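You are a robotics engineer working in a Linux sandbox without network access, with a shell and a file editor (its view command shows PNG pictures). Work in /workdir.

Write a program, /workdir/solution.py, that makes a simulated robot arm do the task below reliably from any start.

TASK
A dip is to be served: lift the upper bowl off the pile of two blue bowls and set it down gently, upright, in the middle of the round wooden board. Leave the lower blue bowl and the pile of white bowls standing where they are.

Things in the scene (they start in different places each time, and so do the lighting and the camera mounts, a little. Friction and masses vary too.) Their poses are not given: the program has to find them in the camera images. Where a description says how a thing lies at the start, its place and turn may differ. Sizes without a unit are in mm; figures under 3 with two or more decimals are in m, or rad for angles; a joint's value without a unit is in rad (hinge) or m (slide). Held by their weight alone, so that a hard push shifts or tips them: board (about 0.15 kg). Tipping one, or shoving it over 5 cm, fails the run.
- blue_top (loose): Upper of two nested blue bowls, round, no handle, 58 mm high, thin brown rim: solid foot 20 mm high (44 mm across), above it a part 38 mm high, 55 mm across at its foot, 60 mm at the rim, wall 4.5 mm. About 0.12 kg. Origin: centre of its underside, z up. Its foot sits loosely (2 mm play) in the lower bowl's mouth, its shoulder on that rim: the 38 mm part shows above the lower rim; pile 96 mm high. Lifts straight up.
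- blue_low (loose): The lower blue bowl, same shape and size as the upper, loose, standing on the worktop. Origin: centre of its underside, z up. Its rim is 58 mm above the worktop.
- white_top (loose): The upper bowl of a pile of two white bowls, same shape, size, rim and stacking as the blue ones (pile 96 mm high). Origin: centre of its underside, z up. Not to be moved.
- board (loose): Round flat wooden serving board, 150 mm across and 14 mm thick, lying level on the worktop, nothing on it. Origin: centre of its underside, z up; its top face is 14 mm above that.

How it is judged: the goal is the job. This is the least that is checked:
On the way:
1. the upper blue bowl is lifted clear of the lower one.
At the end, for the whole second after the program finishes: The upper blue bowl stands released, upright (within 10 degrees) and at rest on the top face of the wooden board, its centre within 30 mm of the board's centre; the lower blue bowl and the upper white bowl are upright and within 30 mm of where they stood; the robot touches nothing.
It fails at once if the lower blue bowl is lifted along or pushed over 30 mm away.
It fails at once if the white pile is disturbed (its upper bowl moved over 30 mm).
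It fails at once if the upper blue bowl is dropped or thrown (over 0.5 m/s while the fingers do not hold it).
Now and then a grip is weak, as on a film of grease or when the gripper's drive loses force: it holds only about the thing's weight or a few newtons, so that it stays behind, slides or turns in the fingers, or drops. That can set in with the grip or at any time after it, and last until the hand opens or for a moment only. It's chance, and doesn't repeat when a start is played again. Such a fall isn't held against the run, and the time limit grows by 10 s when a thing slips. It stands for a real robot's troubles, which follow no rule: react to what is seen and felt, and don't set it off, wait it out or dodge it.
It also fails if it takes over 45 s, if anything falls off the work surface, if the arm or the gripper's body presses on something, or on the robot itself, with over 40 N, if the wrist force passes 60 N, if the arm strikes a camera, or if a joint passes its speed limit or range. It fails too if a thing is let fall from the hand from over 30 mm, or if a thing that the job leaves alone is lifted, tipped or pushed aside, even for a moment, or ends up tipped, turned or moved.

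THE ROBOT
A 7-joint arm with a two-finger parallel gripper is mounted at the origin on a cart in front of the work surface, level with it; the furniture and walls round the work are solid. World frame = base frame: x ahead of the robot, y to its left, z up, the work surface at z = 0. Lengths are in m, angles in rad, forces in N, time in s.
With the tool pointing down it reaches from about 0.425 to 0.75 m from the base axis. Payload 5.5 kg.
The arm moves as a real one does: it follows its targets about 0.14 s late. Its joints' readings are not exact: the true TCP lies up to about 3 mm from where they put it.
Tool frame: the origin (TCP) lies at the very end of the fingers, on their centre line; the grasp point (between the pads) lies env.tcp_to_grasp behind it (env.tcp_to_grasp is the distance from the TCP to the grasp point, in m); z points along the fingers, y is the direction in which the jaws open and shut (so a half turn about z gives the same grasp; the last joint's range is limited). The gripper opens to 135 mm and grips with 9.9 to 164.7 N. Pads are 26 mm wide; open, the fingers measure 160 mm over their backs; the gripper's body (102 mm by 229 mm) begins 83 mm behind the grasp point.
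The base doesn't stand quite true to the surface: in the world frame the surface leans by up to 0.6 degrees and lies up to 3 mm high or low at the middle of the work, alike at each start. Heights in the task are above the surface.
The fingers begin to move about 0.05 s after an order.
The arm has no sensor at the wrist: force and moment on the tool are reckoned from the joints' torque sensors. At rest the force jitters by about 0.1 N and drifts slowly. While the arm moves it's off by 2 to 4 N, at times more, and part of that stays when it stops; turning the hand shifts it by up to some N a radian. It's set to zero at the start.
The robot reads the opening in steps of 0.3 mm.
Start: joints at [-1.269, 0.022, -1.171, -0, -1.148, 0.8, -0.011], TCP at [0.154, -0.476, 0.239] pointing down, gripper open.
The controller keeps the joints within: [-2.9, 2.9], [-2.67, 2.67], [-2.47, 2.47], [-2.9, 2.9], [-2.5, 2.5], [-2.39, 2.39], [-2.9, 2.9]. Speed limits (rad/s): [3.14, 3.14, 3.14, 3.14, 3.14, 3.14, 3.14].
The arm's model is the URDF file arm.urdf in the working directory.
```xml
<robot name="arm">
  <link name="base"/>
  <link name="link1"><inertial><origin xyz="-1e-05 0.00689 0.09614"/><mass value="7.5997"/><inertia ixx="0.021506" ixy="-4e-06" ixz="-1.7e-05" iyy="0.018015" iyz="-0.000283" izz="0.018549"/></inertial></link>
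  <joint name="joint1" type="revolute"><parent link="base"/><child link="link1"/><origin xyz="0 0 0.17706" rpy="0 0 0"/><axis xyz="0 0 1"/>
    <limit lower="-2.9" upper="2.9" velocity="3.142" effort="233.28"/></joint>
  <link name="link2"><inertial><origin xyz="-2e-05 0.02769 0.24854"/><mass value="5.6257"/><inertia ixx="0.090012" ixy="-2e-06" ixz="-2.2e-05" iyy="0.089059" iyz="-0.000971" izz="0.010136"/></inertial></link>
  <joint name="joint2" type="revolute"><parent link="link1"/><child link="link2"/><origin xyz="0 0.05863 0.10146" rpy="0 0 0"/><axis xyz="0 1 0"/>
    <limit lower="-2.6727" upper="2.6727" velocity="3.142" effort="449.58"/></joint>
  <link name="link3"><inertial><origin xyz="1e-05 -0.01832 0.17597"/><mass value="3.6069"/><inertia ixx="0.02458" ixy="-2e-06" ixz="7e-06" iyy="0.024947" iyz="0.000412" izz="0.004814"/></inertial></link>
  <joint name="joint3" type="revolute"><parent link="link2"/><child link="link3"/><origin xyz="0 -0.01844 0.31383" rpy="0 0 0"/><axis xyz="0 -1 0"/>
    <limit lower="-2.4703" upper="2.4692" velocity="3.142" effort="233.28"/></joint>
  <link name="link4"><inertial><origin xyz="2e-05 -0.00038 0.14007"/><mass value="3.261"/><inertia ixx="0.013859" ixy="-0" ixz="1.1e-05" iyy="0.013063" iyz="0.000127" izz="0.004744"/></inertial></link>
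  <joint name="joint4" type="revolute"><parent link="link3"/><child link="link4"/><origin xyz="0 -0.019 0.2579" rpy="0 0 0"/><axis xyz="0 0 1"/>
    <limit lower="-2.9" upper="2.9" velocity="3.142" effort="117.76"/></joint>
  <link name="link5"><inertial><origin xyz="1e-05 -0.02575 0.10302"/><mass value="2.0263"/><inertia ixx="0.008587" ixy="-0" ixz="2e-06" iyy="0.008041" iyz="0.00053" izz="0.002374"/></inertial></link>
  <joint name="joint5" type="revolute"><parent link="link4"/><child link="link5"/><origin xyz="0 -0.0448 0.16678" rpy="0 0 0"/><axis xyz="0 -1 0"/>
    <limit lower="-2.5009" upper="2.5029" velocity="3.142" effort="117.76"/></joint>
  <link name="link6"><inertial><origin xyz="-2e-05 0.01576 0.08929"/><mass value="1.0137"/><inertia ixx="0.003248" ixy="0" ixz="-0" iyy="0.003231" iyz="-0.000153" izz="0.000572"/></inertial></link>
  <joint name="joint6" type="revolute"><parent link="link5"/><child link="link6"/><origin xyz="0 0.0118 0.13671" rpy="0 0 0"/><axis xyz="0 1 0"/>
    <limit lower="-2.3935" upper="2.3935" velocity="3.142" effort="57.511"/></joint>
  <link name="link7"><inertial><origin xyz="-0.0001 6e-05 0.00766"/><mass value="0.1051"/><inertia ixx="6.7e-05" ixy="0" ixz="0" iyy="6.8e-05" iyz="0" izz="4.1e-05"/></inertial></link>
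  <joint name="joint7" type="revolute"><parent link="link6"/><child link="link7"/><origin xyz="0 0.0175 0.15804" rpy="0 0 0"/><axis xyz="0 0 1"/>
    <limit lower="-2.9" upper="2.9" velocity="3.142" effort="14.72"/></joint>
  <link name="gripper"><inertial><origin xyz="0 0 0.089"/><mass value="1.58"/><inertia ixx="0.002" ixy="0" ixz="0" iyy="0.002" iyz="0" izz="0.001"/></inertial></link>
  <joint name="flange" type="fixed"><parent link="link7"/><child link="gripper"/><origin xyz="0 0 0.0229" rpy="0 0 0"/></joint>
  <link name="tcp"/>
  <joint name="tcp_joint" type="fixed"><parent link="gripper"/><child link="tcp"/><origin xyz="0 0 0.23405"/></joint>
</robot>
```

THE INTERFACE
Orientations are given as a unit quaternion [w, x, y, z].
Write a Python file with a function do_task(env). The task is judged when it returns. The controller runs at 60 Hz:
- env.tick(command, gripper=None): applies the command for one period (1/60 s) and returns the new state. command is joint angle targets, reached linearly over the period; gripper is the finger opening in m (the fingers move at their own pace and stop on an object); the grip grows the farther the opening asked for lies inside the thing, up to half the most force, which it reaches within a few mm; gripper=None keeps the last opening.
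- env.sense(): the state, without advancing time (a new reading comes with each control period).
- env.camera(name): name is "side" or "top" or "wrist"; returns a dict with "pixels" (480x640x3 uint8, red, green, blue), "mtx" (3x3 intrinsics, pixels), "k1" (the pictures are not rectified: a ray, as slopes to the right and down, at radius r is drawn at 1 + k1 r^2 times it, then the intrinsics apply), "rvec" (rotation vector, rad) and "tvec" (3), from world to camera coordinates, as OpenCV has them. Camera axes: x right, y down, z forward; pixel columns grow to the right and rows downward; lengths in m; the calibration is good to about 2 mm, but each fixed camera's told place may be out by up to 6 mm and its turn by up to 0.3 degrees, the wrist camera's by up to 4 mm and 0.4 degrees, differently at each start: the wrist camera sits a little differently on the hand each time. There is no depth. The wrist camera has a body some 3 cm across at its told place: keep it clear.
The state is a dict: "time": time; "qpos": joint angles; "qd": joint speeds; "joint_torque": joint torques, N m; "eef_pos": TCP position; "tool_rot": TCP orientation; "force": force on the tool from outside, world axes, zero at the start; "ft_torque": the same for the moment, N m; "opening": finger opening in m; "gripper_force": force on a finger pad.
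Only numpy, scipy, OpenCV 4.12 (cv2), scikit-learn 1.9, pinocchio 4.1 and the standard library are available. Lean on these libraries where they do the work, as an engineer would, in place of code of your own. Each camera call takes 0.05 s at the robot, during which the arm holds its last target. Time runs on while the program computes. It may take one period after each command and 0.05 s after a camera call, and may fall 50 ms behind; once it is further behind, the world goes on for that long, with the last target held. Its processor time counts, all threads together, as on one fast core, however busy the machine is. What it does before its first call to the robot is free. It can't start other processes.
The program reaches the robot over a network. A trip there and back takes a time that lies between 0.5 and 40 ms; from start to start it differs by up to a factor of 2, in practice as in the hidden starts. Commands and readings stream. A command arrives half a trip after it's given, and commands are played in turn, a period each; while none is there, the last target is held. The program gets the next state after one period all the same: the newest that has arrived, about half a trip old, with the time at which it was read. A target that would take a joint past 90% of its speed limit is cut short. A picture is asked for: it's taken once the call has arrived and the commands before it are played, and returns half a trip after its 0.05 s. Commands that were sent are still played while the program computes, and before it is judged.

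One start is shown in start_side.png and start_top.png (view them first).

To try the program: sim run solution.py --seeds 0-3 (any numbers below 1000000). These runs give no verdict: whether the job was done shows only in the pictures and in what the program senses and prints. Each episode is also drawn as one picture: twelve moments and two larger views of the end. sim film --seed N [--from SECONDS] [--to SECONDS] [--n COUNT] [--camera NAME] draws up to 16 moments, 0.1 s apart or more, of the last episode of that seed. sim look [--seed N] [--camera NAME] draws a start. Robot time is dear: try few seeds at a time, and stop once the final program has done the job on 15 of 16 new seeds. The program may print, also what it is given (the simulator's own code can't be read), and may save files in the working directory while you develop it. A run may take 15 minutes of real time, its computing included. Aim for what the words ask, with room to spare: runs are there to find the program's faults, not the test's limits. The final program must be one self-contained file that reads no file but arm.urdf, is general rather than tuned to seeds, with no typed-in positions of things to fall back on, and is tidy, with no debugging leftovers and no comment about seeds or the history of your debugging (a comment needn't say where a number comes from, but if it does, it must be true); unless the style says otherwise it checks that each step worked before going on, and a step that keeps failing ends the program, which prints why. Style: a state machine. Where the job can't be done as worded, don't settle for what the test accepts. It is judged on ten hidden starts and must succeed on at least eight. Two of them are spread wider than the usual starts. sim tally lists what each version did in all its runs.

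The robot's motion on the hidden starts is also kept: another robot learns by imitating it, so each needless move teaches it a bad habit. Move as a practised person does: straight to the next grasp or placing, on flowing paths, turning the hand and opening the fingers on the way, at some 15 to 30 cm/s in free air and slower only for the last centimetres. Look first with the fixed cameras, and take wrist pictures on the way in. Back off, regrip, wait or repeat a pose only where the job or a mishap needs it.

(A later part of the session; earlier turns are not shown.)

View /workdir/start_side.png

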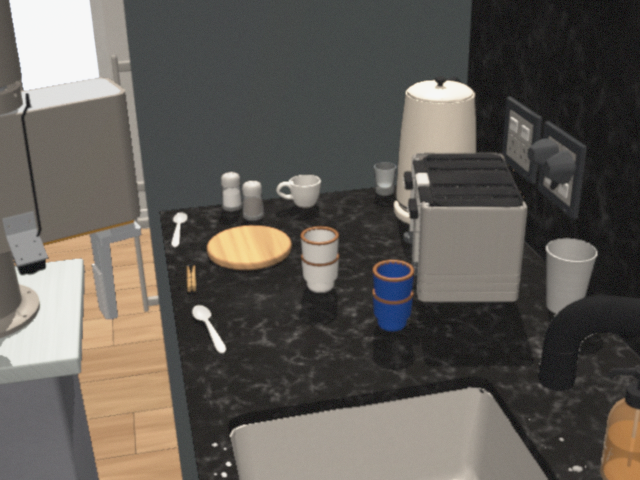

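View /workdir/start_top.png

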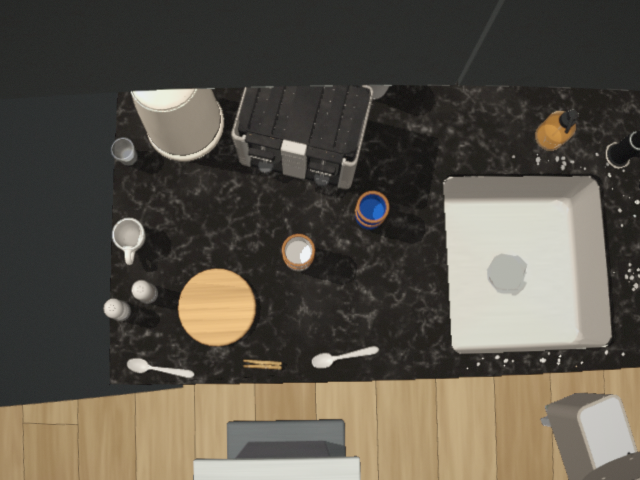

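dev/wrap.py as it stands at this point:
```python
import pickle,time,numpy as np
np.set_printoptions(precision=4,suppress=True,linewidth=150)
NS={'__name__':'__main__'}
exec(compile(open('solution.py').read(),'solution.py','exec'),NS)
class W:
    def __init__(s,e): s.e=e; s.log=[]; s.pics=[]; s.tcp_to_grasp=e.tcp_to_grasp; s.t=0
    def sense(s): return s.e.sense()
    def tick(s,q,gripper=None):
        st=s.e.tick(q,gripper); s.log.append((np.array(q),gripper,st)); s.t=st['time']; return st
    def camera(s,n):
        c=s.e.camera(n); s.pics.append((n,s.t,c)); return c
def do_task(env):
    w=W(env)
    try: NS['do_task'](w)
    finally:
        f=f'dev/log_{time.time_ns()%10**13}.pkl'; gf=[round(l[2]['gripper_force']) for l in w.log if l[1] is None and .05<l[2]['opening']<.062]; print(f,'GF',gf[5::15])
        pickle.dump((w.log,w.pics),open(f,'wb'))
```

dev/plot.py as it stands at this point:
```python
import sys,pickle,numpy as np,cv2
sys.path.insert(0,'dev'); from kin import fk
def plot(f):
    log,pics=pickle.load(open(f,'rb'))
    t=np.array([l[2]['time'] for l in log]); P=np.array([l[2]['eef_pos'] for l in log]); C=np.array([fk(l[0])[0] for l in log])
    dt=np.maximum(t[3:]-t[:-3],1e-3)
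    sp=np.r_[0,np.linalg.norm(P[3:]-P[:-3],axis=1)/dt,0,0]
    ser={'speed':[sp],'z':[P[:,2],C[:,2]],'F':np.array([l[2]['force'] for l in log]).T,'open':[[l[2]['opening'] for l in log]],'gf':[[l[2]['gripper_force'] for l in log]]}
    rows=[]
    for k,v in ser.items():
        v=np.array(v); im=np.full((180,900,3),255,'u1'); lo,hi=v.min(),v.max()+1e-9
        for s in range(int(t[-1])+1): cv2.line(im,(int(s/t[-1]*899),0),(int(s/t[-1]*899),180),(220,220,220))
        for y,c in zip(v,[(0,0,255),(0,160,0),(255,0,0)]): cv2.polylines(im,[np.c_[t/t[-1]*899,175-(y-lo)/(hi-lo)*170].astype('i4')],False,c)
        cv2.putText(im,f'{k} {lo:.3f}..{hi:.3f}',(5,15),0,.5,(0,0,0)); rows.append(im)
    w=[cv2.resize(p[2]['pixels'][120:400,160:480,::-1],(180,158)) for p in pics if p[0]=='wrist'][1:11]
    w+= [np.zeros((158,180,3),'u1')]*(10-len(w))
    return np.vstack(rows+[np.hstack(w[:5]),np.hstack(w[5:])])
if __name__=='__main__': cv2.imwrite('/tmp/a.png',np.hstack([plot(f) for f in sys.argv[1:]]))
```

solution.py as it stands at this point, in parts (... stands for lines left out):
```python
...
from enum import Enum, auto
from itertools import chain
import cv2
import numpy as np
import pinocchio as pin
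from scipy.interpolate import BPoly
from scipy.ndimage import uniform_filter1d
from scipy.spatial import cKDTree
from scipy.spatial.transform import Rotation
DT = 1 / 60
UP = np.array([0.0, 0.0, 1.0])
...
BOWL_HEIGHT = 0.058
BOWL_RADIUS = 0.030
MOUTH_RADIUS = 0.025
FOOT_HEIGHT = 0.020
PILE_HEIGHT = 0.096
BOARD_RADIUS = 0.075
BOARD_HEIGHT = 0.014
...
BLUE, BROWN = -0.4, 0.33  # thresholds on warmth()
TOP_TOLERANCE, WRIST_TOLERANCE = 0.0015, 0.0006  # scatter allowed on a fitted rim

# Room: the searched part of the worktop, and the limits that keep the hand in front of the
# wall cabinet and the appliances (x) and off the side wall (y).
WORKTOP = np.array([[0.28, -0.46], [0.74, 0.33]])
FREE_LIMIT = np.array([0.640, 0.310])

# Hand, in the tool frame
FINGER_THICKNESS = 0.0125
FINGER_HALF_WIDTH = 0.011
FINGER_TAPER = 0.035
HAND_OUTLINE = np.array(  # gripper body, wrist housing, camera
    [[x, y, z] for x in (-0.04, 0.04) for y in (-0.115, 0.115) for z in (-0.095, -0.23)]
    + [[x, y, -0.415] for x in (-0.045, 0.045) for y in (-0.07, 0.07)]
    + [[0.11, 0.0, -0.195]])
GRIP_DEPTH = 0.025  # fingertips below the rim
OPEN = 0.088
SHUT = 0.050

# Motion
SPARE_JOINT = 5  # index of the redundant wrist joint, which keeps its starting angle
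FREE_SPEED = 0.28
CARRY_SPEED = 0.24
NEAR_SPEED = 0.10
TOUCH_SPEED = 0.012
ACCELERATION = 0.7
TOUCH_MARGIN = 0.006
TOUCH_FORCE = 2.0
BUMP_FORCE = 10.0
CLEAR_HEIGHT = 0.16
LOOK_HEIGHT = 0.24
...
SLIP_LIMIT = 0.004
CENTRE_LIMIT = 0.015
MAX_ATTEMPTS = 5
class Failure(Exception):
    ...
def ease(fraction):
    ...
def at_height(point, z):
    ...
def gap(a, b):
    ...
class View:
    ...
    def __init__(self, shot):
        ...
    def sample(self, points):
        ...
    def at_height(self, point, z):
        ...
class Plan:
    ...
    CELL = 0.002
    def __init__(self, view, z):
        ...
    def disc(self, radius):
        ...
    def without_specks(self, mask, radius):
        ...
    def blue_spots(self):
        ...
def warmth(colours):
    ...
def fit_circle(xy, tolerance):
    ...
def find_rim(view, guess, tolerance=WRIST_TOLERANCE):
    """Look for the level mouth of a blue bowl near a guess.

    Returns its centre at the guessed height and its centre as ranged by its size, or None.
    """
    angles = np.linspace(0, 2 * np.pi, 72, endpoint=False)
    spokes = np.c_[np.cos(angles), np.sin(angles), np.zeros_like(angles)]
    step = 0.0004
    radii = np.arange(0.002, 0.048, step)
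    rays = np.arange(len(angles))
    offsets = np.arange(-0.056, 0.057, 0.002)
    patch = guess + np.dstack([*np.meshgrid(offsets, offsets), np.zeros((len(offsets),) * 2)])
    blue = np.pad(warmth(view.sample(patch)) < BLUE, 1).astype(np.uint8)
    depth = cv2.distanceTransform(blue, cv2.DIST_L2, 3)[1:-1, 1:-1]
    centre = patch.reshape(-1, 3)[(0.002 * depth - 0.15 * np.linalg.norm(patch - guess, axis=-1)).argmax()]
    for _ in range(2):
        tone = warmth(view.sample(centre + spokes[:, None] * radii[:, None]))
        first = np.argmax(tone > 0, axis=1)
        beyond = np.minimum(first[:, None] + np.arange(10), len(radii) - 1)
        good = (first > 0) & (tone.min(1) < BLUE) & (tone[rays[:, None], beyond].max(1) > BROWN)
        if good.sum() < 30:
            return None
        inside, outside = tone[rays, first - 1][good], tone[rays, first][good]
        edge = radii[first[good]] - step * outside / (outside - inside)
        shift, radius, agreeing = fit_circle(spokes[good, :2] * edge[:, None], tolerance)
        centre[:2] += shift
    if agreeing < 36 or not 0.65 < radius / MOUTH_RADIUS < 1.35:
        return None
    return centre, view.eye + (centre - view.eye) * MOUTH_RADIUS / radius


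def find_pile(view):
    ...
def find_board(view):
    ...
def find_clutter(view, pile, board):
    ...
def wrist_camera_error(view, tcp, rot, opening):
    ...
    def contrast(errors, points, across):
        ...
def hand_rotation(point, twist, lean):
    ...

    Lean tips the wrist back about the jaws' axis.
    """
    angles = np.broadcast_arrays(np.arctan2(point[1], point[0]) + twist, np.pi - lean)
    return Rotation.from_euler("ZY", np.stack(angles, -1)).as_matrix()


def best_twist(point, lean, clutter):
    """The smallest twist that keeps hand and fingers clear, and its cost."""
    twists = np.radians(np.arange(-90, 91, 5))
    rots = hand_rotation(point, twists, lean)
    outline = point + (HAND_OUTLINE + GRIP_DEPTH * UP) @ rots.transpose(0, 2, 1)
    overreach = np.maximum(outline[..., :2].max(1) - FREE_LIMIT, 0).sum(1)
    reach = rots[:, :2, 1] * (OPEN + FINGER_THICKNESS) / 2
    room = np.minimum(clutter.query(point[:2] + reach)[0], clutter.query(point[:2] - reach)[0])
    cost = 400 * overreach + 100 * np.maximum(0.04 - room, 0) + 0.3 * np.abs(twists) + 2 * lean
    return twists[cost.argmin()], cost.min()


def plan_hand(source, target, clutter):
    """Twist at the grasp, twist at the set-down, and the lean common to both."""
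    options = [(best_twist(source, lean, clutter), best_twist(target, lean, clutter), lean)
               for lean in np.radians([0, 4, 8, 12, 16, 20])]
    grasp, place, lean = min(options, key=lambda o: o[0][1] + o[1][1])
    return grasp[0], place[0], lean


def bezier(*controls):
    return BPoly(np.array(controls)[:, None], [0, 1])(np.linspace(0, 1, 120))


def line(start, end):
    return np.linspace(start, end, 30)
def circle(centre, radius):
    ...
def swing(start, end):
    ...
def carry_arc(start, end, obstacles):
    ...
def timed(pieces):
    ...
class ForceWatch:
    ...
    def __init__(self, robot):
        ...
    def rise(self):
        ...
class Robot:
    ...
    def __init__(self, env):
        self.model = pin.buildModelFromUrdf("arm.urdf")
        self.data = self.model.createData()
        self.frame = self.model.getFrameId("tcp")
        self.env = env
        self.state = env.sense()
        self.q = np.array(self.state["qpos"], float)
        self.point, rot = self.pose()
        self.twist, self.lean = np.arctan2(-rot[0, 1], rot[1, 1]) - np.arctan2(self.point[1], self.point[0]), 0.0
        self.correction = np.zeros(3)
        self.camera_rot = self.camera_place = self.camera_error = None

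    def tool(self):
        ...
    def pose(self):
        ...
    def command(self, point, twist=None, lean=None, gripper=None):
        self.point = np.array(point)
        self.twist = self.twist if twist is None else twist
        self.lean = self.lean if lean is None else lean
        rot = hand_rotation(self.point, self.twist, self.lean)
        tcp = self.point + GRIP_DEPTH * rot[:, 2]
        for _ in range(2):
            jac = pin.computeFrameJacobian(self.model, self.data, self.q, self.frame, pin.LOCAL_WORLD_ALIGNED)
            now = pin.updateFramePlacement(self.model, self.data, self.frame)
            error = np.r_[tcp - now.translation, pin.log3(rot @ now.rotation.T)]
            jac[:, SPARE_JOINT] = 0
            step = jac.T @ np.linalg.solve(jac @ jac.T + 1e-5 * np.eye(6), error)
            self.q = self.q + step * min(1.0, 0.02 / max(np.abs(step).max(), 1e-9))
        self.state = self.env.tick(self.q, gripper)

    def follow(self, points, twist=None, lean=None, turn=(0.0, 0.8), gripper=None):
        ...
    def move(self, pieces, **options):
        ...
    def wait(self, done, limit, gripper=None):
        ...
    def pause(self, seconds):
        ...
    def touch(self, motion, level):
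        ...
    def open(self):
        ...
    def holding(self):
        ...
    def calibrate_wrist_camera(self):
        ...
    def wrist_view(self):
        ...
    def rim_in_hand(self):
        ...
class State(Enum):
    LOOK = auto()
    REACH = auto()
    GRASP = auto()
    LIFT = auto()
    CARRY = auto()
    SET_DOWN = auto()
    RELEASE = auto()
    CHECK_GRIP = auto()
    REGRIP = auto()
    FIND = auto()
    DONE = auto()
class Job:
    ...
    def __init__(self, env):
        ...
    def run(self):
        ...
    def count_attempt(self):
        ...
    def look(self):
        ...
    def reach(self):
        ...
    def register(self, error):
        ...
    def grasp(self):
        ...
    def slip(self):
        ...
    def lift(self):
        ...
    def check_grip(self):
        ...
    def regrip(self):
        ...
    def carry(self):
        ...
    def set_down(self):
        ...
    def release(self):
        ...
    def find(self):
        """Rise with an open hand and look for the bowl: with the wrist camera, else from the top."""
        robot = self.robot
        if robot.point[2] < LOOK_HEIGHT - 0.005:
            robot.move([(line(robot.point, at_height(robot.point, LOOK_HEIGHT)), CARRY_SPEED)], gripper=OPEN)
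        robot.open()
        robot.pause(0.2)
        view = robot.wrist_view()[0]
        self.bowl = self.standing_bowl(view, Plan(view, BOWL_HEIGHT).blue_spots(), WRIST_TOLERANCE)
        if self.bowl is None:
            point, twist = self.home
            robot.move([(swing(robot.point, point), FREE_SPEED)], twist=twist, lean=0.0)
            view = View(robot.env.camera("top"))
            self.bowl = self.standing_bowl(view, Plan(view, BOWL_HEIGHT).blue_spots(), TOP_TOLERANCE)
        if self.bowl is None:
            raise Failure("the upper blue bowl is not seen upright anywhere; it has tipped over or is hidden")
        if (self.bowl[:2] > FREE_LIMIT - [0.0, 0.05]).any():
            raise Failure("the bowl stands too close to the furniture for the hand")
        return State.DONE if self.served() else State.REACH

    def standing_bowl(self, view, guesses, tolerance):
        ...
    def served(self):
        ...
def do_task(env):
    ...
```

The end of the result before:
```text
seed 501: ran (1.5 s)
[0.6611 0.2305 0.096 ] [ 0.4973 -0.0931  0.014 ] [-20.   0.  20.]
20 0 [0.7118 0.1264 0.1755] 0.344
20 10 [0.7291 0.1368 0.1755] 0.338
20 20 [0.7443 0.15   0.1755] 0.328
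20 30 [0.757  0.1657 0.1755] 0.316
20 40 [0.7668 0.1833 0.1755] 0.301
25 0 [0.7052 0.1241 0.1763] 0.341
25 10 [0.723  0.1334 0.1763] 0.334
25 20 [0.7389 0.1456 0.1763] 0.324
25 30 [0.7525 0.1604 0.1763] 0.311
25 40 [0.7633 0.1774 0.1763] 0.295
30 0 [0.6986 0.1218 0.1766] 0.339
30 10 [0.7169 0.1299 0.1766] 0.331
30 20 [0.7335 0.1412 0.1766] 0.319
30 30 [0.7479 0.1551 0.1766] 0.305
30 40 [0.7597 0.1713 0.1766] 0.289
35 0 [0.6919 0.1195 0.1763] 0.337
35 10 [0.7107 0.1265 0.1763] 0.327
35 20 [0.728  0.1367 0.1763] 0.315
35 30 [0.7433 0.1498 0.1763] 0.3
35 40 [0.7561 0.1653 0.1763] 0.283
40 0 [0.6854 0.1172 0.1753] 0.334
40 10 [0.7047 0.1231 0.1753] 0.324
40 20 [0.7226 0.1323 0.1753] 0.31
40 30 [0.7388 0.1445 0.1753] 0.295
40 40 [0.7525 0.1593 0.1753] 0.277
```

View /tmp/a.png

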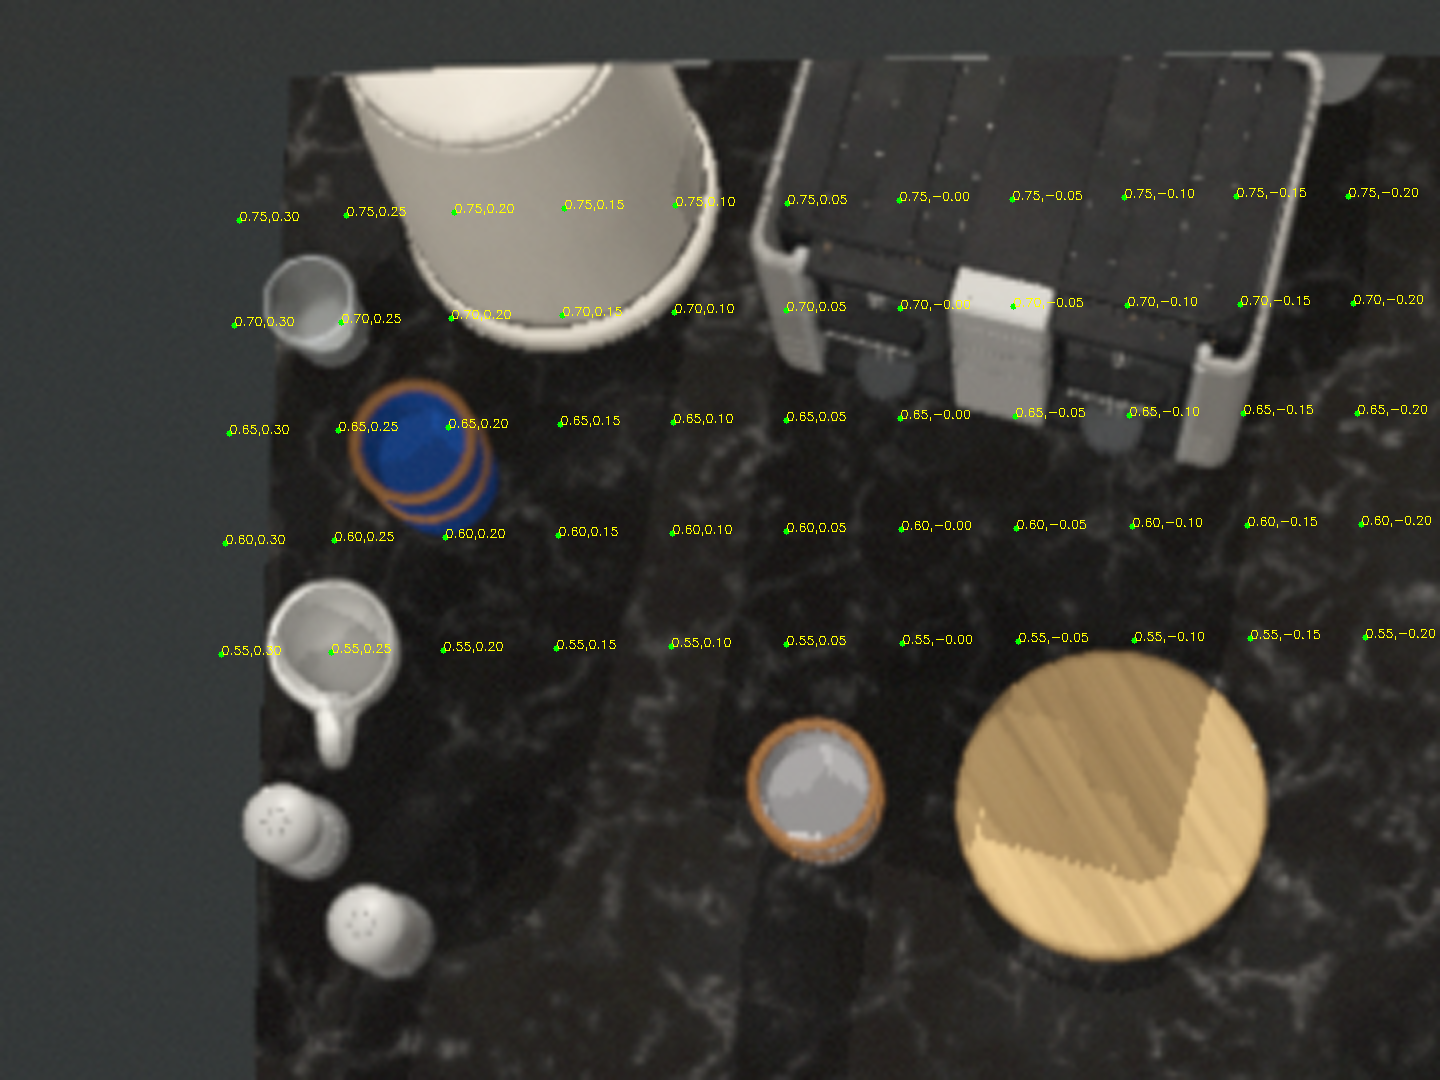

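```bash
cd /workdir; python - <<'E'
s=open('solution.py').read()
def rep(a,b):
    global s
    assert s.count(a)>=1,a
    s=s.replace(a,b)
def block(a,b,new):
    global s
    i=s.index(a); j=s.index(b,i); s=s[:i]+new+s[j:]
block("# Room:","# Hand, in",'''# Room: the searched part of the worktop, and the keep-out limits, a little short of the furniture
WORKTOP = np.array([[0.28, -0.46], [0.74, 0.33]])
SIDE_LIMIT = 0.310  # y, side wall
CABINET_LIMIT, CABINET_LEVEL = 0.640, 0.40  # x, for parts higher than this level
BACK_LIMIT = ([-0.15, 0.10], [0.645, 0.730])  # x against y, along the toaster and the kettle
MAX_OVERREACH = 0.010

''')
block("def best_twist","def bezier",'''def overreach(points):
    """How far a set of points passes the keep-out limits."""
    x, y, z = np.moveaxis(points, -1, 0)
    x_limit = np.where(z > CABINET_LEVEL, CABINET_LIMIT, np.interp(y, *BACK_LIMIT))
    return np.maximum(np.maximum(x - x_limit, y - SIDE_LIMIT).max(-1), 0)


def best_twist(point, lean, clutter):
    """The smallest twist that keeps hand and fingers clear, and its cost (infinite if none does)."""
    twists = np.radians(np.arange(-90, 91, 5))
    rots = hand_rotation(point, twists, lean)
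    excess = overreach(point + (HAND_OUTLINE + GRIP_DEPTH * UP) @ rots.transpose(0, 2, 1))
    reach = rots[:, :2, 1] * (OPEN + FINGER_THICKNESS) / 2
    room = np.minimum(clutter.query(point[:2] + reach)[0], clutter.query(point[:2] - reach)[0])
    cost = 400 * excess + 100 * np.maximum(0.04 - room, 0) + 0.3 * np.abs(twists) + 2 * lean
    cost[excess > MAX_OVERREACH] = np.inf
    return twists[cost.argmin()], cost.min()


def plan_hand(source, target, clutter):
    """Twist at the grasp, twist at the set-down, and the lean common to both."""
    options = [(best_twist(source, lean, clutter), best_twist(target, lean, clutter), lean)
               for lean in np.radians(np.arange(0, 37, 4))]
    grasp, place, lean = min(options, key=lambda o: o[0][1] + o[1][1])
    if np.isinf(grasp[1] + place[1]):
        raise Failure("no pose of the hand reaches the bowl and the board clear of the furniture")
    return grasp[0], place[0], lean


''')
rep('''        if (self.bowl[:2] > FREE_LIMIT - [0.0, 0.05]).any():
            raise Failure("the bowl stands too close to the furniture for the hand")
''','')
rep("SPARE_JOINT = 5  # index of the redundant wrist joint, which keeps its starting angle","SPARE_JOINT = 5  # index of the redundant wrist joint; it moves only to make room for a lean")
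rep("        self.point, rot = self.pose()\n","        self.spare_angle = self.q[SPARE_JOINT]\n        self.point, rot = self.pose()\n")
rep("        for _ in range(2):\n            jac","        self.q = self.q.copy()\n        self.q[SPARE_JOINT] = self.spare_angle - 2 * self.lean\n        for _ in range(2):\n            jac")
rep("        self.twist, self.lean = np.arctan2(-rot[0, 1], rot[1, 1]) - np.arctan2(self.point[1], self.point[0]), 0.0\n","        self.twist = np.arctan2(-rot[0, 1], rot[1, 1]) - np.arctan2(self.point[1], self.point[0])\n        self.lean = 0.0\n")
open('solution.py','w').write(s)
E
cat > dev/sweep.py <<'E'
import sys; sys.path[:0]=['dev','.']
import solution as S, numpy as np, kin
from scipy.spatial.transform import Rotation as Ro
class Env:
    def __init__(s): s.Q=[]; s.q=kin.q0
    def sense(s):
        p,R=kin.fk(s.q); return dict(qpos=s.q,eef_pos=p,tool_rot=Ro.from_matrix(R).as_quat(scalar_first=True))
    def tick(s,q,g): s.q=q; s.Q.append(q); return s.sense()
lim=np.array([2.9,2.67,2.47,2.9,2.5,2.39,2.9]); rng=np.random.default_rng(0); n=bad=no=0
for k in range(260):
    p=np.array([rng.uniform(.34,.68),rng.uniform(-.31,.25),.096]); b=np.array([rng.uniform(.39,.64),rng.uniform(-.25,.21),.072])
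    if k==0: p[:2]=.661,.2305; b[:2]=.497,-.093
    if S.gap(p,b)<.115 or np.hypot(*p[:2])<.41 or np.hypot(*b[:2])<.41: continue
    if p[0]>np.interp(p[1],[-.2,-.15,.1],[.66,.63,.69]) or b[0]>np.interp(b[1],[-.15,.1],[.59,.65]): continue
    n+=1; c=S.cKDTree([[9,9]])
    try: t0,t1,l=S.plan_hand(p,b,c)
    except S.Failure: no+=1; print('none',p,b); continue
    e=Env(); r=S.Robot(e); en=p+.04*S.UP
    r.move([(S.swing(r.point,en),.28),(S.line(en,p),.1)],twist=t0,lean=l,turn=(0,.65))
    cl=p+.032*S.UP; e2=b+.018*S.UP
    arc=S.carry_arc(cl,e2,[(S.cKDTree([(p+b)[:2]/2]),.096 if k%2 else 0)])
    path=S.timed([(S.line(p,cl),.1),(arc,.24),(S.line(e2,b),.05)]); sh=np.argmax(np.linalg.norm(path-e2,axis=1)<.02)/len(path)
    list(r.follow(path,t1,turn=(.3*sh,sh))); err=np.linalg.norm(r.pose()[0]-b)
    r.move([(S.line(b,S.at_height(b,.16)),.24)])
    Q=np.array(e.Q); ov=0; j5=-1; jy=-1
    for q in Q[::3]:
        P,R=kin.fk(q); ov=max(ov,S.overreach(P+S.HAND_OUTLINE@R.T)); j=kin.d.oMi[5].translation; j5=max(j5,j[0]); jy=max(jy,j[1] if j[0]>.18 else -1)
    m=(lim-abs(Q)).min(); v=abs(np.diff(Q,axis=0)).max()*60
    if k==0 or m<.12 or v>2 or ov>.008 or err>.001 or j5>.59 or jy>.22: bad+=1; print(p[:2],b[:2],np.degrees([t0,t1,l]),f'margin {m:.2f} v {v:.2f} over {ov*1e3:.0f} err {err:.4f} j5x {j5:.2f} j5y {jy:.2f}')
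print(n,bad,no)
E
python dev/sweep.py
```

```text
[0.661 0.231] [ 0.497 -0.093] [20.  0. 36.] margin 0.28 v 0.83 over 13 err 0.0000 j5x 0.48 j5y 0.01
[0.617 0.201] [0.542 0.086] [20.  0. 12.] margin 0.74 v 0.88 over 41 err 0.0000 j5x 0.49 j5y 0.10
[ 0.633 -0.007] [ 0.465 -0.056] [-5.  0.  8.] margin 0.57 v 0.79 over 13 err 0.0000 j5x 0.50 j5y -0.03
[ 0.604 -0.137] [0.457 0.147] [0. 0. 4.] margin 0.65 v 0.71 over 12 err 0.0000 j5x 0.48 j5y 0.08
[ 0.64  -0.024] [0.476 0.208] [-10.  20.  12.] margin 0.68 v 0.79 over 18 err 0.0000 j5x 0.48 j5y 0.09
[0.567 0.227] [0.621 0.094] [40.  0.  8.] margin 1.07 v 1.37 over 32 err 0.0000 j5x 0.49 j5y 0.12
[ 0.637 -0.046] [0.618 0.102] [-5.  0. 12.] margin 0.99 v 0.68 over 10 err 0.0000 j5x 0.48 j5y 0.05
[0.678 0.127] [ 0.511 -0.056] [-10.   0.  16.] margin 0.59 v 0.73 over 18 err 0.0000 j5x 0.51 j5y 0.09
[0.634 0.083] [0.463 0.103] [0. 0. 8.] margin 0.58 v 0.93 over 15 err 0.0000 j5x 0.50 j5y 0.05
[0.583 0.195] [ 0.475 -0.14 ] [15.  0.  4.] margin 0.69 v 0.65 over 24 err 0.0000 j5x 0.48 j5y 0.12
[0.63 0.15] [ 0.488 -0.035] [0. 0. 8.] margin 0.62 v 0.68 over 24 err 0.0000 j5x 0.50 j5y 0.09
[0.605 0.188] [ 0.548 -0.086] [-5.  0.  4.] margin 0.87 v 0.67 over 11 err 0.0000 j5x 0.50 j5y 0.13
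[0.645 0.228] [ 0.541 -0.013] [25.  0. 32.] margin 0.43 v 0.88 over 24 err 0.0000 j5x 0.49 j5y 0.00
[ 0.622 -0.165] [ 0.428 -0.158] [5. 0. 8.] margin 0.54 v 0.90 over 10 err 0.0000 j5x 0.48 j5y -0.14
[0.651 0.111] [0.458 0.181] [ 0.  0. 12.] margin 0.58 v 0.81 over 22 err 0.0000 j5x 0.50 j5y 0.10
[0.638 0.027] [ 0.587 -0.164] [-5.  0.  8.] margin 1.00 v 0.69 over 12 err 0.0000 j5x 0.50 j5y -0.00
[ 0.643 -0.024] [ 0.428 -0.146] [-10.   0.  12.] margin 0.48 v 0.68 over 21 err 0.0000 j5x 0.49 j5y -0.03
[ 0.628 -0.165] [0.452 0.105] [5. 0. 8.] margin 0.55 v 0.73 over 15 err 0.0000 j5x 0.49 j5y 0.05
[0.598 0.164] [0.424 0.094] [0. 0. 4.] margin 0.52 v 0.80 over 9 err 0.0000 j5x 0.49 j5y 0.10
[0.641 0.184] [0.527 0.075] [-10.   0.   8.] margin 0.75 v 0.81 over 20 err 0.0000 j5x 0.51 j5y 0.13
[0.644 0.172] [ 0.523 -0.076] [-15.   0.   8.] margin 0.74 v 0.72 over 14 err 0.0000 j5x 0.52 j5y 0.12
[ 0.631 -0.11 ] [ 0.532 -0.018] [0. 0. 8.] margin 0.75 v 0.77 over 18 err 0.0000 j5x 0.49 j5y -0.04
[0.572 0.216] [ 0.547 -0.146] [35.  0.  4.] margin 0.91 v 0.66 over 38 err 0.0000 j5x 0.48 j5y 0.13
[0.563 0.214] [ 0.561 -0.081] [60.  0.  0.] margin 0.97 v 1.25 over 42 err 0.0000 j5x 0.48 j5y 0.15
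[ 0.638 -0.028] [ 0.485 -0.132] [-10.   0.  12.] margin 0.61 v 0.68 over 18 err 0.0000 j5x 0.48 j5y -0.03
152 25 0
```

```bash
cd /workdir; python - <<'E'
s=open('dev/sweep.py').read()
s=s.replace("ov=0;","ov=np.full(3,-1.);").replace("ov=max(ov,S.overreach(P+S.HAND_OUTLINE@R.T))","x,y,z=(P+S.HAND_OUTLINE@R.T).T; ov=np.maximum(ov,[(y-.33).max(),np.where(z>.49,x-.656,-1).max(),np.where(z<np.where(y>.08,.27,.18),x-np.interp(y,[-.15,.06,.1],[.668,.725,.745]),-1).max()])")
s=s.replace("ov>.008","ov.max()>-.012").replace("over {ov*1e3:.0f}","clear(wall,cab,back) {(-ov*1e3).round()}")
open('dev/sweep.py','w').write(s)
E
python dev/sweep.py
```

```text
[0.661 0.231] [ 0.497 -0.093] [20.  0. 36.] margin 0.28 v 0.83 clear(wall,cab,back) [ 16. 100.  18.] err 0.0000 j5x 0.48 j5y 0.01
[0.563 0.214] [ 0.561 -0.081] [60.  0.  0.] margin 0.97 v 1.25 clear(wall,cab,back) [58. 11. 59.] err 0.0000 j5x 0.48 j5y 0.15
152 2 0
```

```bash
cd /workdir; sim run dev/wrap.py --seeds 501 | tee dev/c.txt | sed 's/(forces.*)://'; python dev/plot.py $(grep -o 'dev/log_[0-9]*.pkl' dev/c.txt); python - <<'E'
import cv2,re,numpy as np
a=cv2.imread('/tmp/a.png'); b=cv2.imread(re.findall(r'/workdir/pics/\S+',open('dev/c.txt').read())[0])
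cv2.imwrite('/tmp/a.png',np.hstack([a,np.pad(b,((0,a.shape[0]-b.shape[0]),(0,0),(0,0)))]))
E
```

View /tmp/a.png

```text
seed 501: ran (10.65 s)
  peaks  {'wrist_N': 6.67, 'joint_speed': 0.21}
  printed:
     0.00 s  LOOK
     0.00 s  REACH
     4.56 s  GRASP
     4.89 s  LIFT
     5.38 s  CARRY
    The bowl has moved 3 mm in the fingers; allowing for it.
     7.24 s  SET_DOWN
     8.29 s  RELEASE
    The bowl stands on the board, 1 mm from its middle.
    dev/log_9930158257754.pkl GF [82, 82, 82, 82, 82, 82, 82, 82, 82, 82, 82, 82, 82]
seed 501 drawn, picture: /workdir/pics/film_55_501.png
1 run
```

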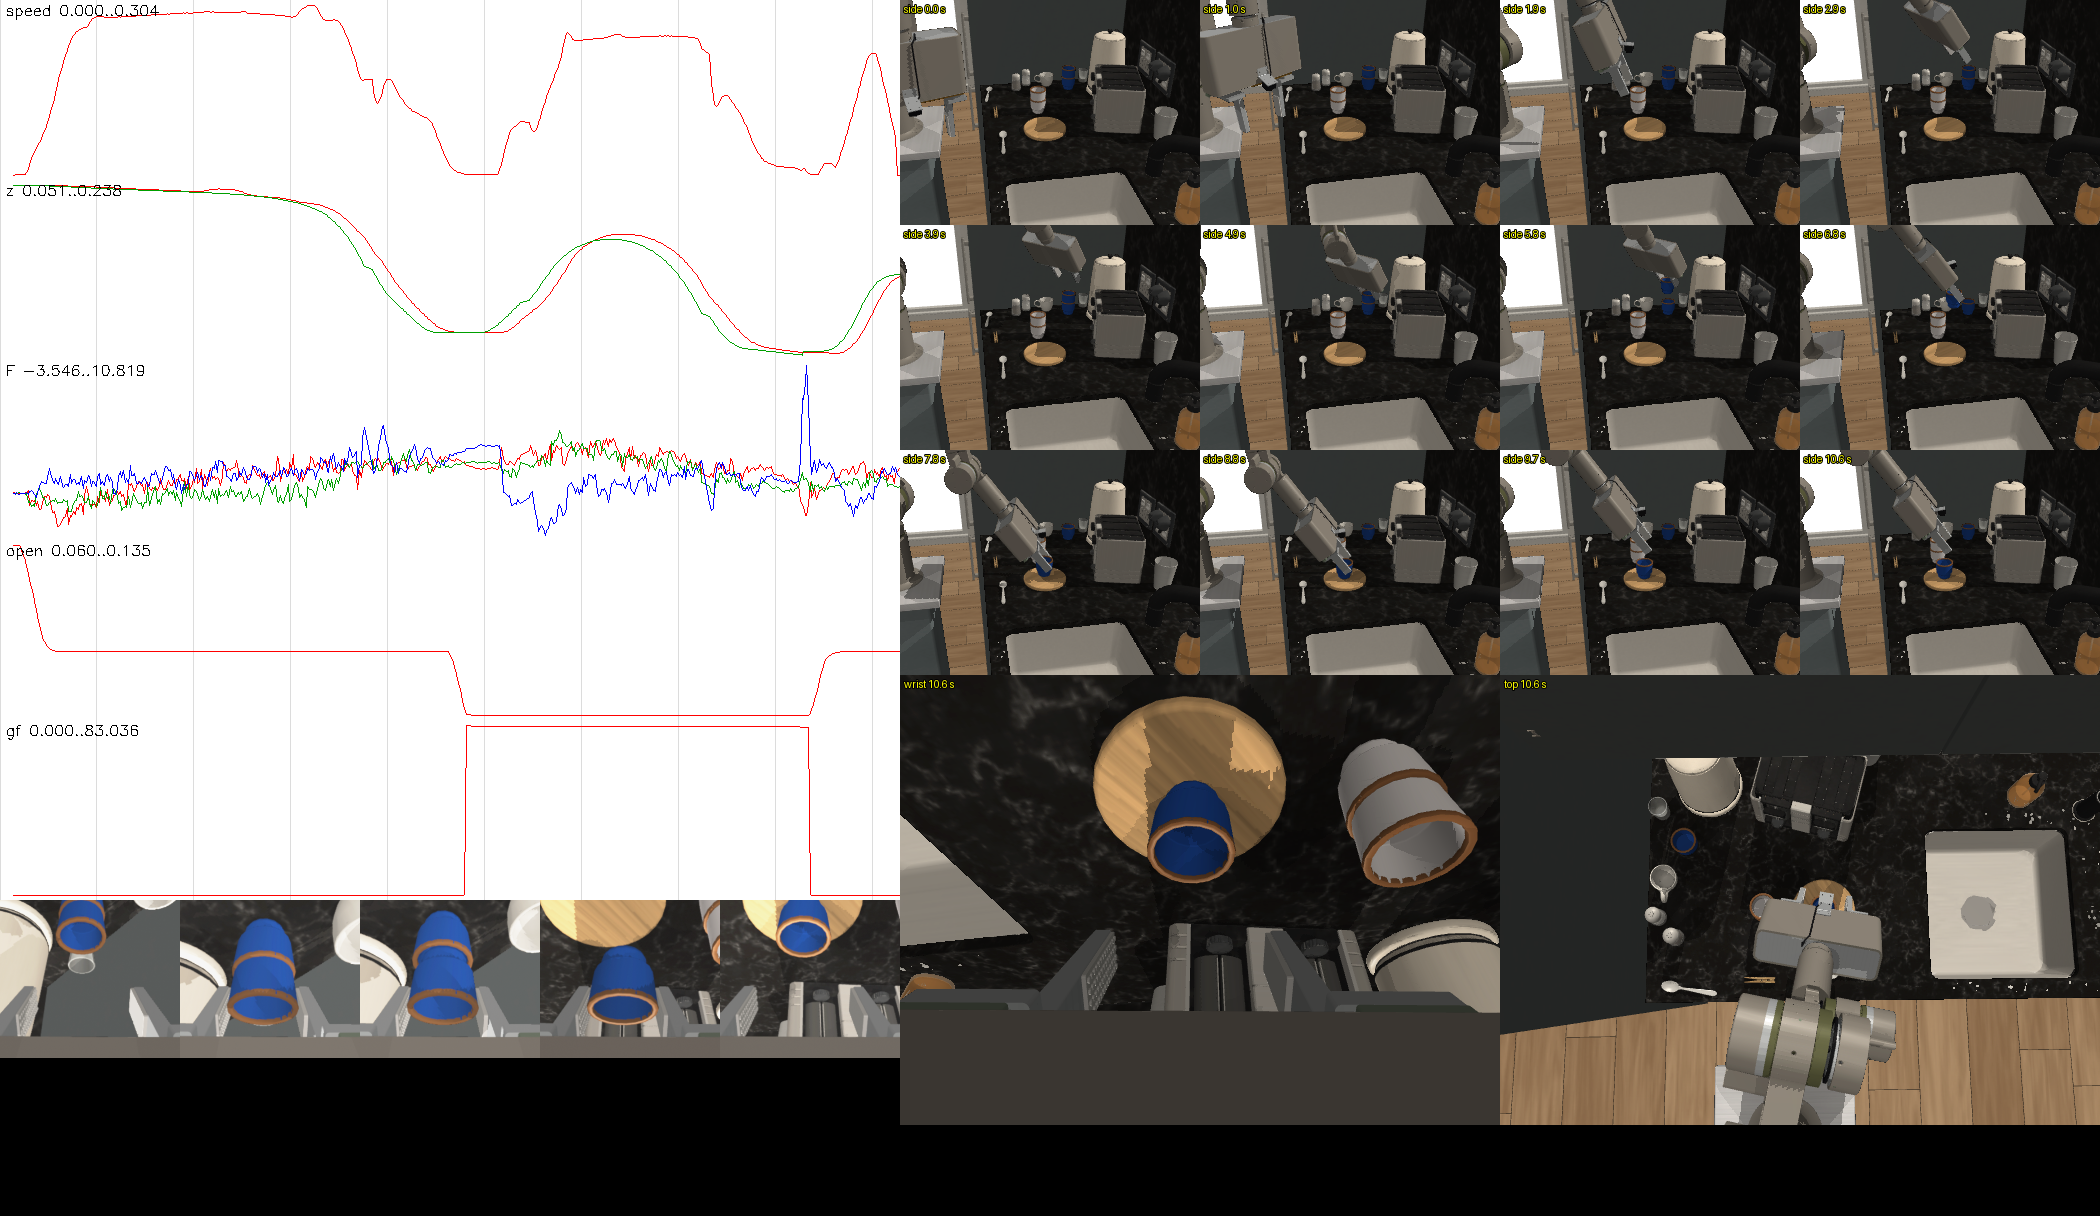

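```bash
cd /workdir; grep -nE 'DBG|seed|FREE_LIMIT' solution.py; sim run solution.py --seeds 700-715 > dev/final.txt; grep -vE '  (LOOK|REACH|GRASP|LIFT|CARRY|SET_DOWN|RELEASE)$|drawn|printed' dev/final.txt | sed 's/(forces.*)://'; python - <<'E'
import cv2,glob,numpy as np
t=[]
for s in range(700,716):
    im=cv2.imread(glob.glob(f'pics/film_*_{s}.png')[0])
    a=np.hstack([im[:225,:300],im[450:675,900:],cv2.resize(im[675:,:600],(300,225))]); cv2.putText(a,str(s),(240,20),0,.7,(0,255,0),2); t.append(a)
cv2.imwrite('/tmp/a.png',np.hstack([np.vstack(t[:8]),np.vstack(t[8:])]))
E
sim tally | tail -8
```

View /tmp/a.png

```text
seed 700: ran (8.7 s, 0.1 s of it while the program computed)
  peaks  {'wrist_N': 15.75, 'joint_speed': 0.18}
    The bowl stands on the board, 1 mm from its middle.
seed 701: ran (10.12 s, 0.09 s of it while the program computed)
  peaks  {'wrist_N': 11.87, 'joint_speed': 0.3}
    The bowl stands on the board, 2 mm from its middle.
seed 702: ran (9.2 s, 0.1 s of it while the program computed)
  peaks  {'wrist_N': 16.64, 'joint_speed': 0.19}
    The bowl stands on the board, 1 mm from its middle.
seed 703: ran (8.7 s)
  peaks  {'wrist_N': 12.85, 'joint_speed': 0.22}
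    The bowl stands on the board, 0 mm from its middle.
seed 704: ran (8.2 s)
  peaks  {'wrist_N': 12.34, 'joint_speed': 0.24}
    The bowl stands on the board, 1 mm from its middle.
seed 705: ran (9.42 s)
  peaks  {'wrist_N': 12.0, 'joint_speed': 0.2}
    The bowl stands on the board, 1 mm from its middle.
seed 706: ran (10.32 s)
  peaks  {'wrist_N': 11.66, 'joint_speed': 0.23}
    The bowl stands on the board, 1 mm from its middle.
seed 707: ran (8.53 s)
  peaks  {'wrist_N': 12.86, 'joint_speed': 0.19}
    The bowl stands on the board, 2 mm from its middle.
seed 708: ran (8.71 s)
  peaks  {'wrist_N': 14.17, 'joint_speed': 0.2}
    The bowl stands on the board, 1 mm from its middle.
seed 709: ran (9.22 s)
  peaks  {'wrist_N': 12.26, 'joint_speed': 0.33}
    The bowl stands on the board, 1 mm from its middle.
seed 710: ran (8.93 s)
  peaks  {'wrist_N': 12.42, 'joint_speed': 0.2}
    The bowl stands on the board, 1 mm from its middle.
seed 711: ran (9.67 s)
  peaks  {'wrist_N': 11.08, 'joint_speed': 0.25}
    The bowl stands on the board, 1 mm from its middle.
seed 712: ran (9.27 s)
  peaks  {'wrist_N': 14.58, 'joint_speed': 0.22}
    The bowl stands on the board, 1 mm from its middle.
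seed 713: ran (8.83 s)
  peaks  {'wrist_N': 10.81, 'joint_speed': 0.18}
    The bowl stands on the board, 1 mm from its middle.
seed 714: ran (8.92 s)
  peaks  {'wrist_N': 13.56, 'joint_speed': 0.21}
    The bowl stands on the board, 1 mm from its middle.
seed 715: ran (9.21 s, 0.08 s of it while the program computed)
  peaks  {'wrist_N': 13.08, 'joint_speed': 0.22}
    The bowl stands on the board, 1 mm from its middle.
16 run
version 4, dev/d1.py: 4 runs, on seeds 2,5,7-8; peak wrist force 14 N, highest fall 36 mm, largest shift of a thing to be left alone 2 mm
version 5, dev/d2.py: 1 runs, on seeds 9; peak wrist force 15 N, highest fall 1 mm, largest shift of a thing to be left alone 1 mm
version 6, dev/wrap.py: 16 runs, on seeds 10-21,101,110,112,501; peak wrist force 14 N, highest fall 0 mm, largest shift of a thing to be left alone 1 mm
version 7, dev/d2.py: 1 runs, on seeds 106; peak wrist force 11 N, highest fall 0 mm, largest shift of a thing to be left alone 0 mm
version 8, dev/d3.py: 1 runs, on seeds 117; peak wrist force 14 N, highest fall 0 mm, largest shift of a thing to be left alone 0 mm
version 9, solution.py: 16 runs, on seeds 500-515; peak wrist force 43 N, highest fall 0 mm, largest shift of a thing to be left alone 1 mm
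version 10, dev/g2.py: 1 runs, on seeds 501; peak wrist force 0 N, highest fall 0 mm, largest shift of a thing to be left alone 0 mm
version 11, solution.py as it stands: 16 runs, on seeds 700-715; peak wrist force 17 N, highest fall 0 mm, largest shift of a thing to be left alone 0 mm
```

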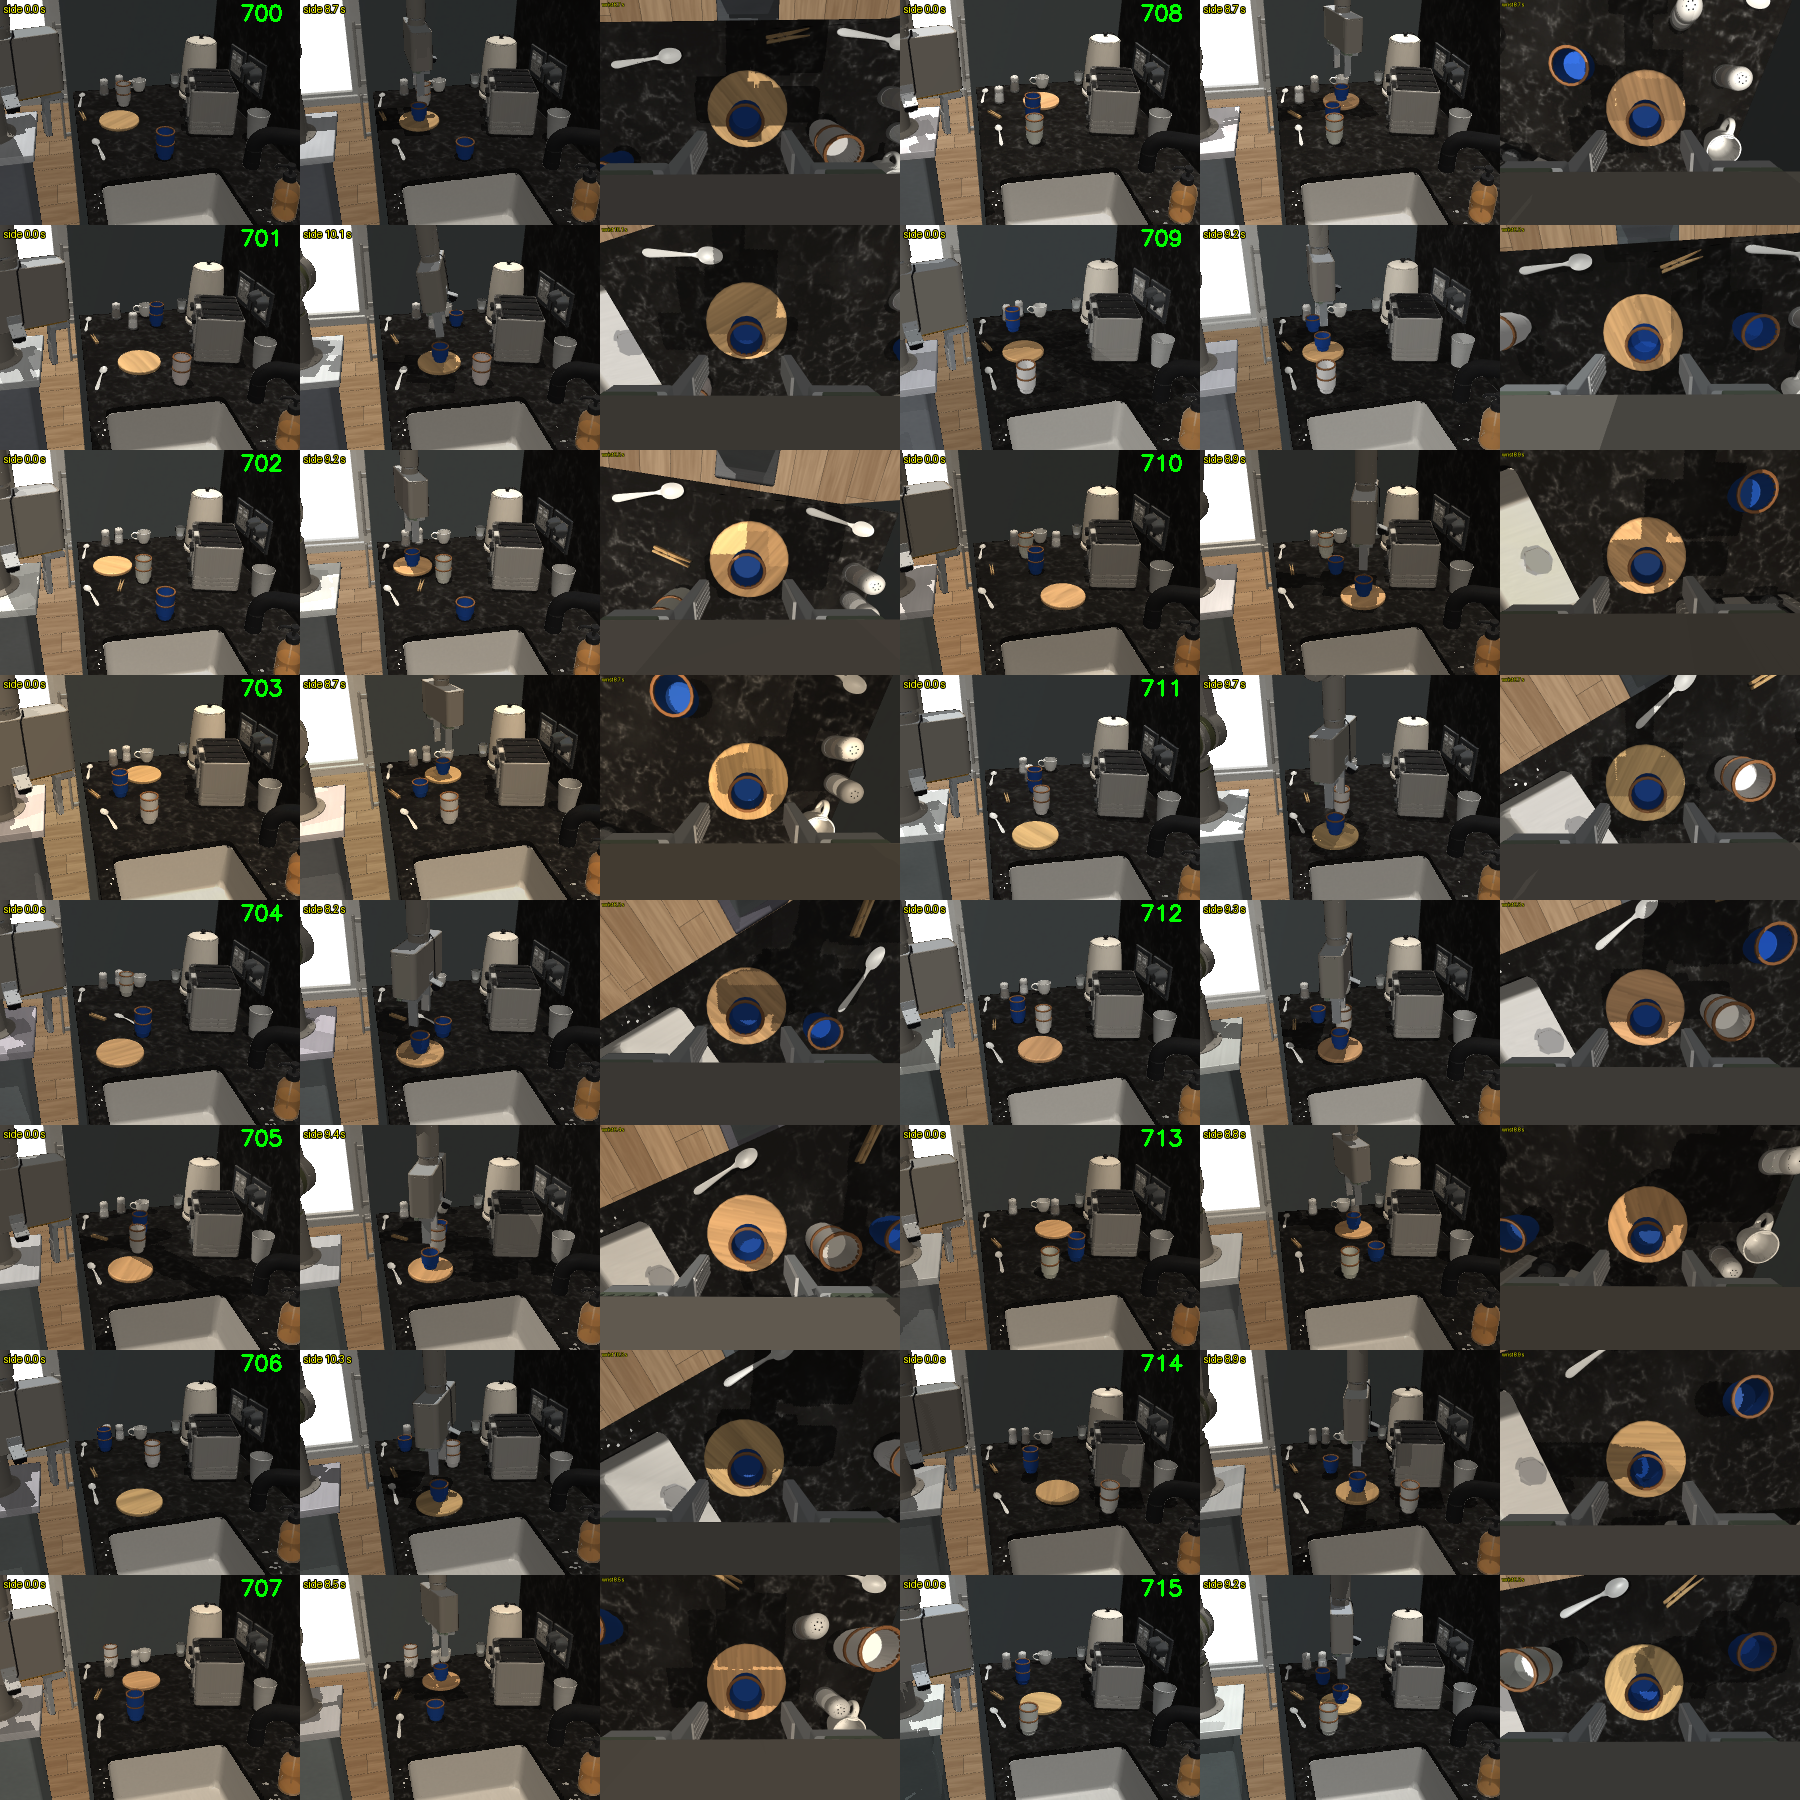

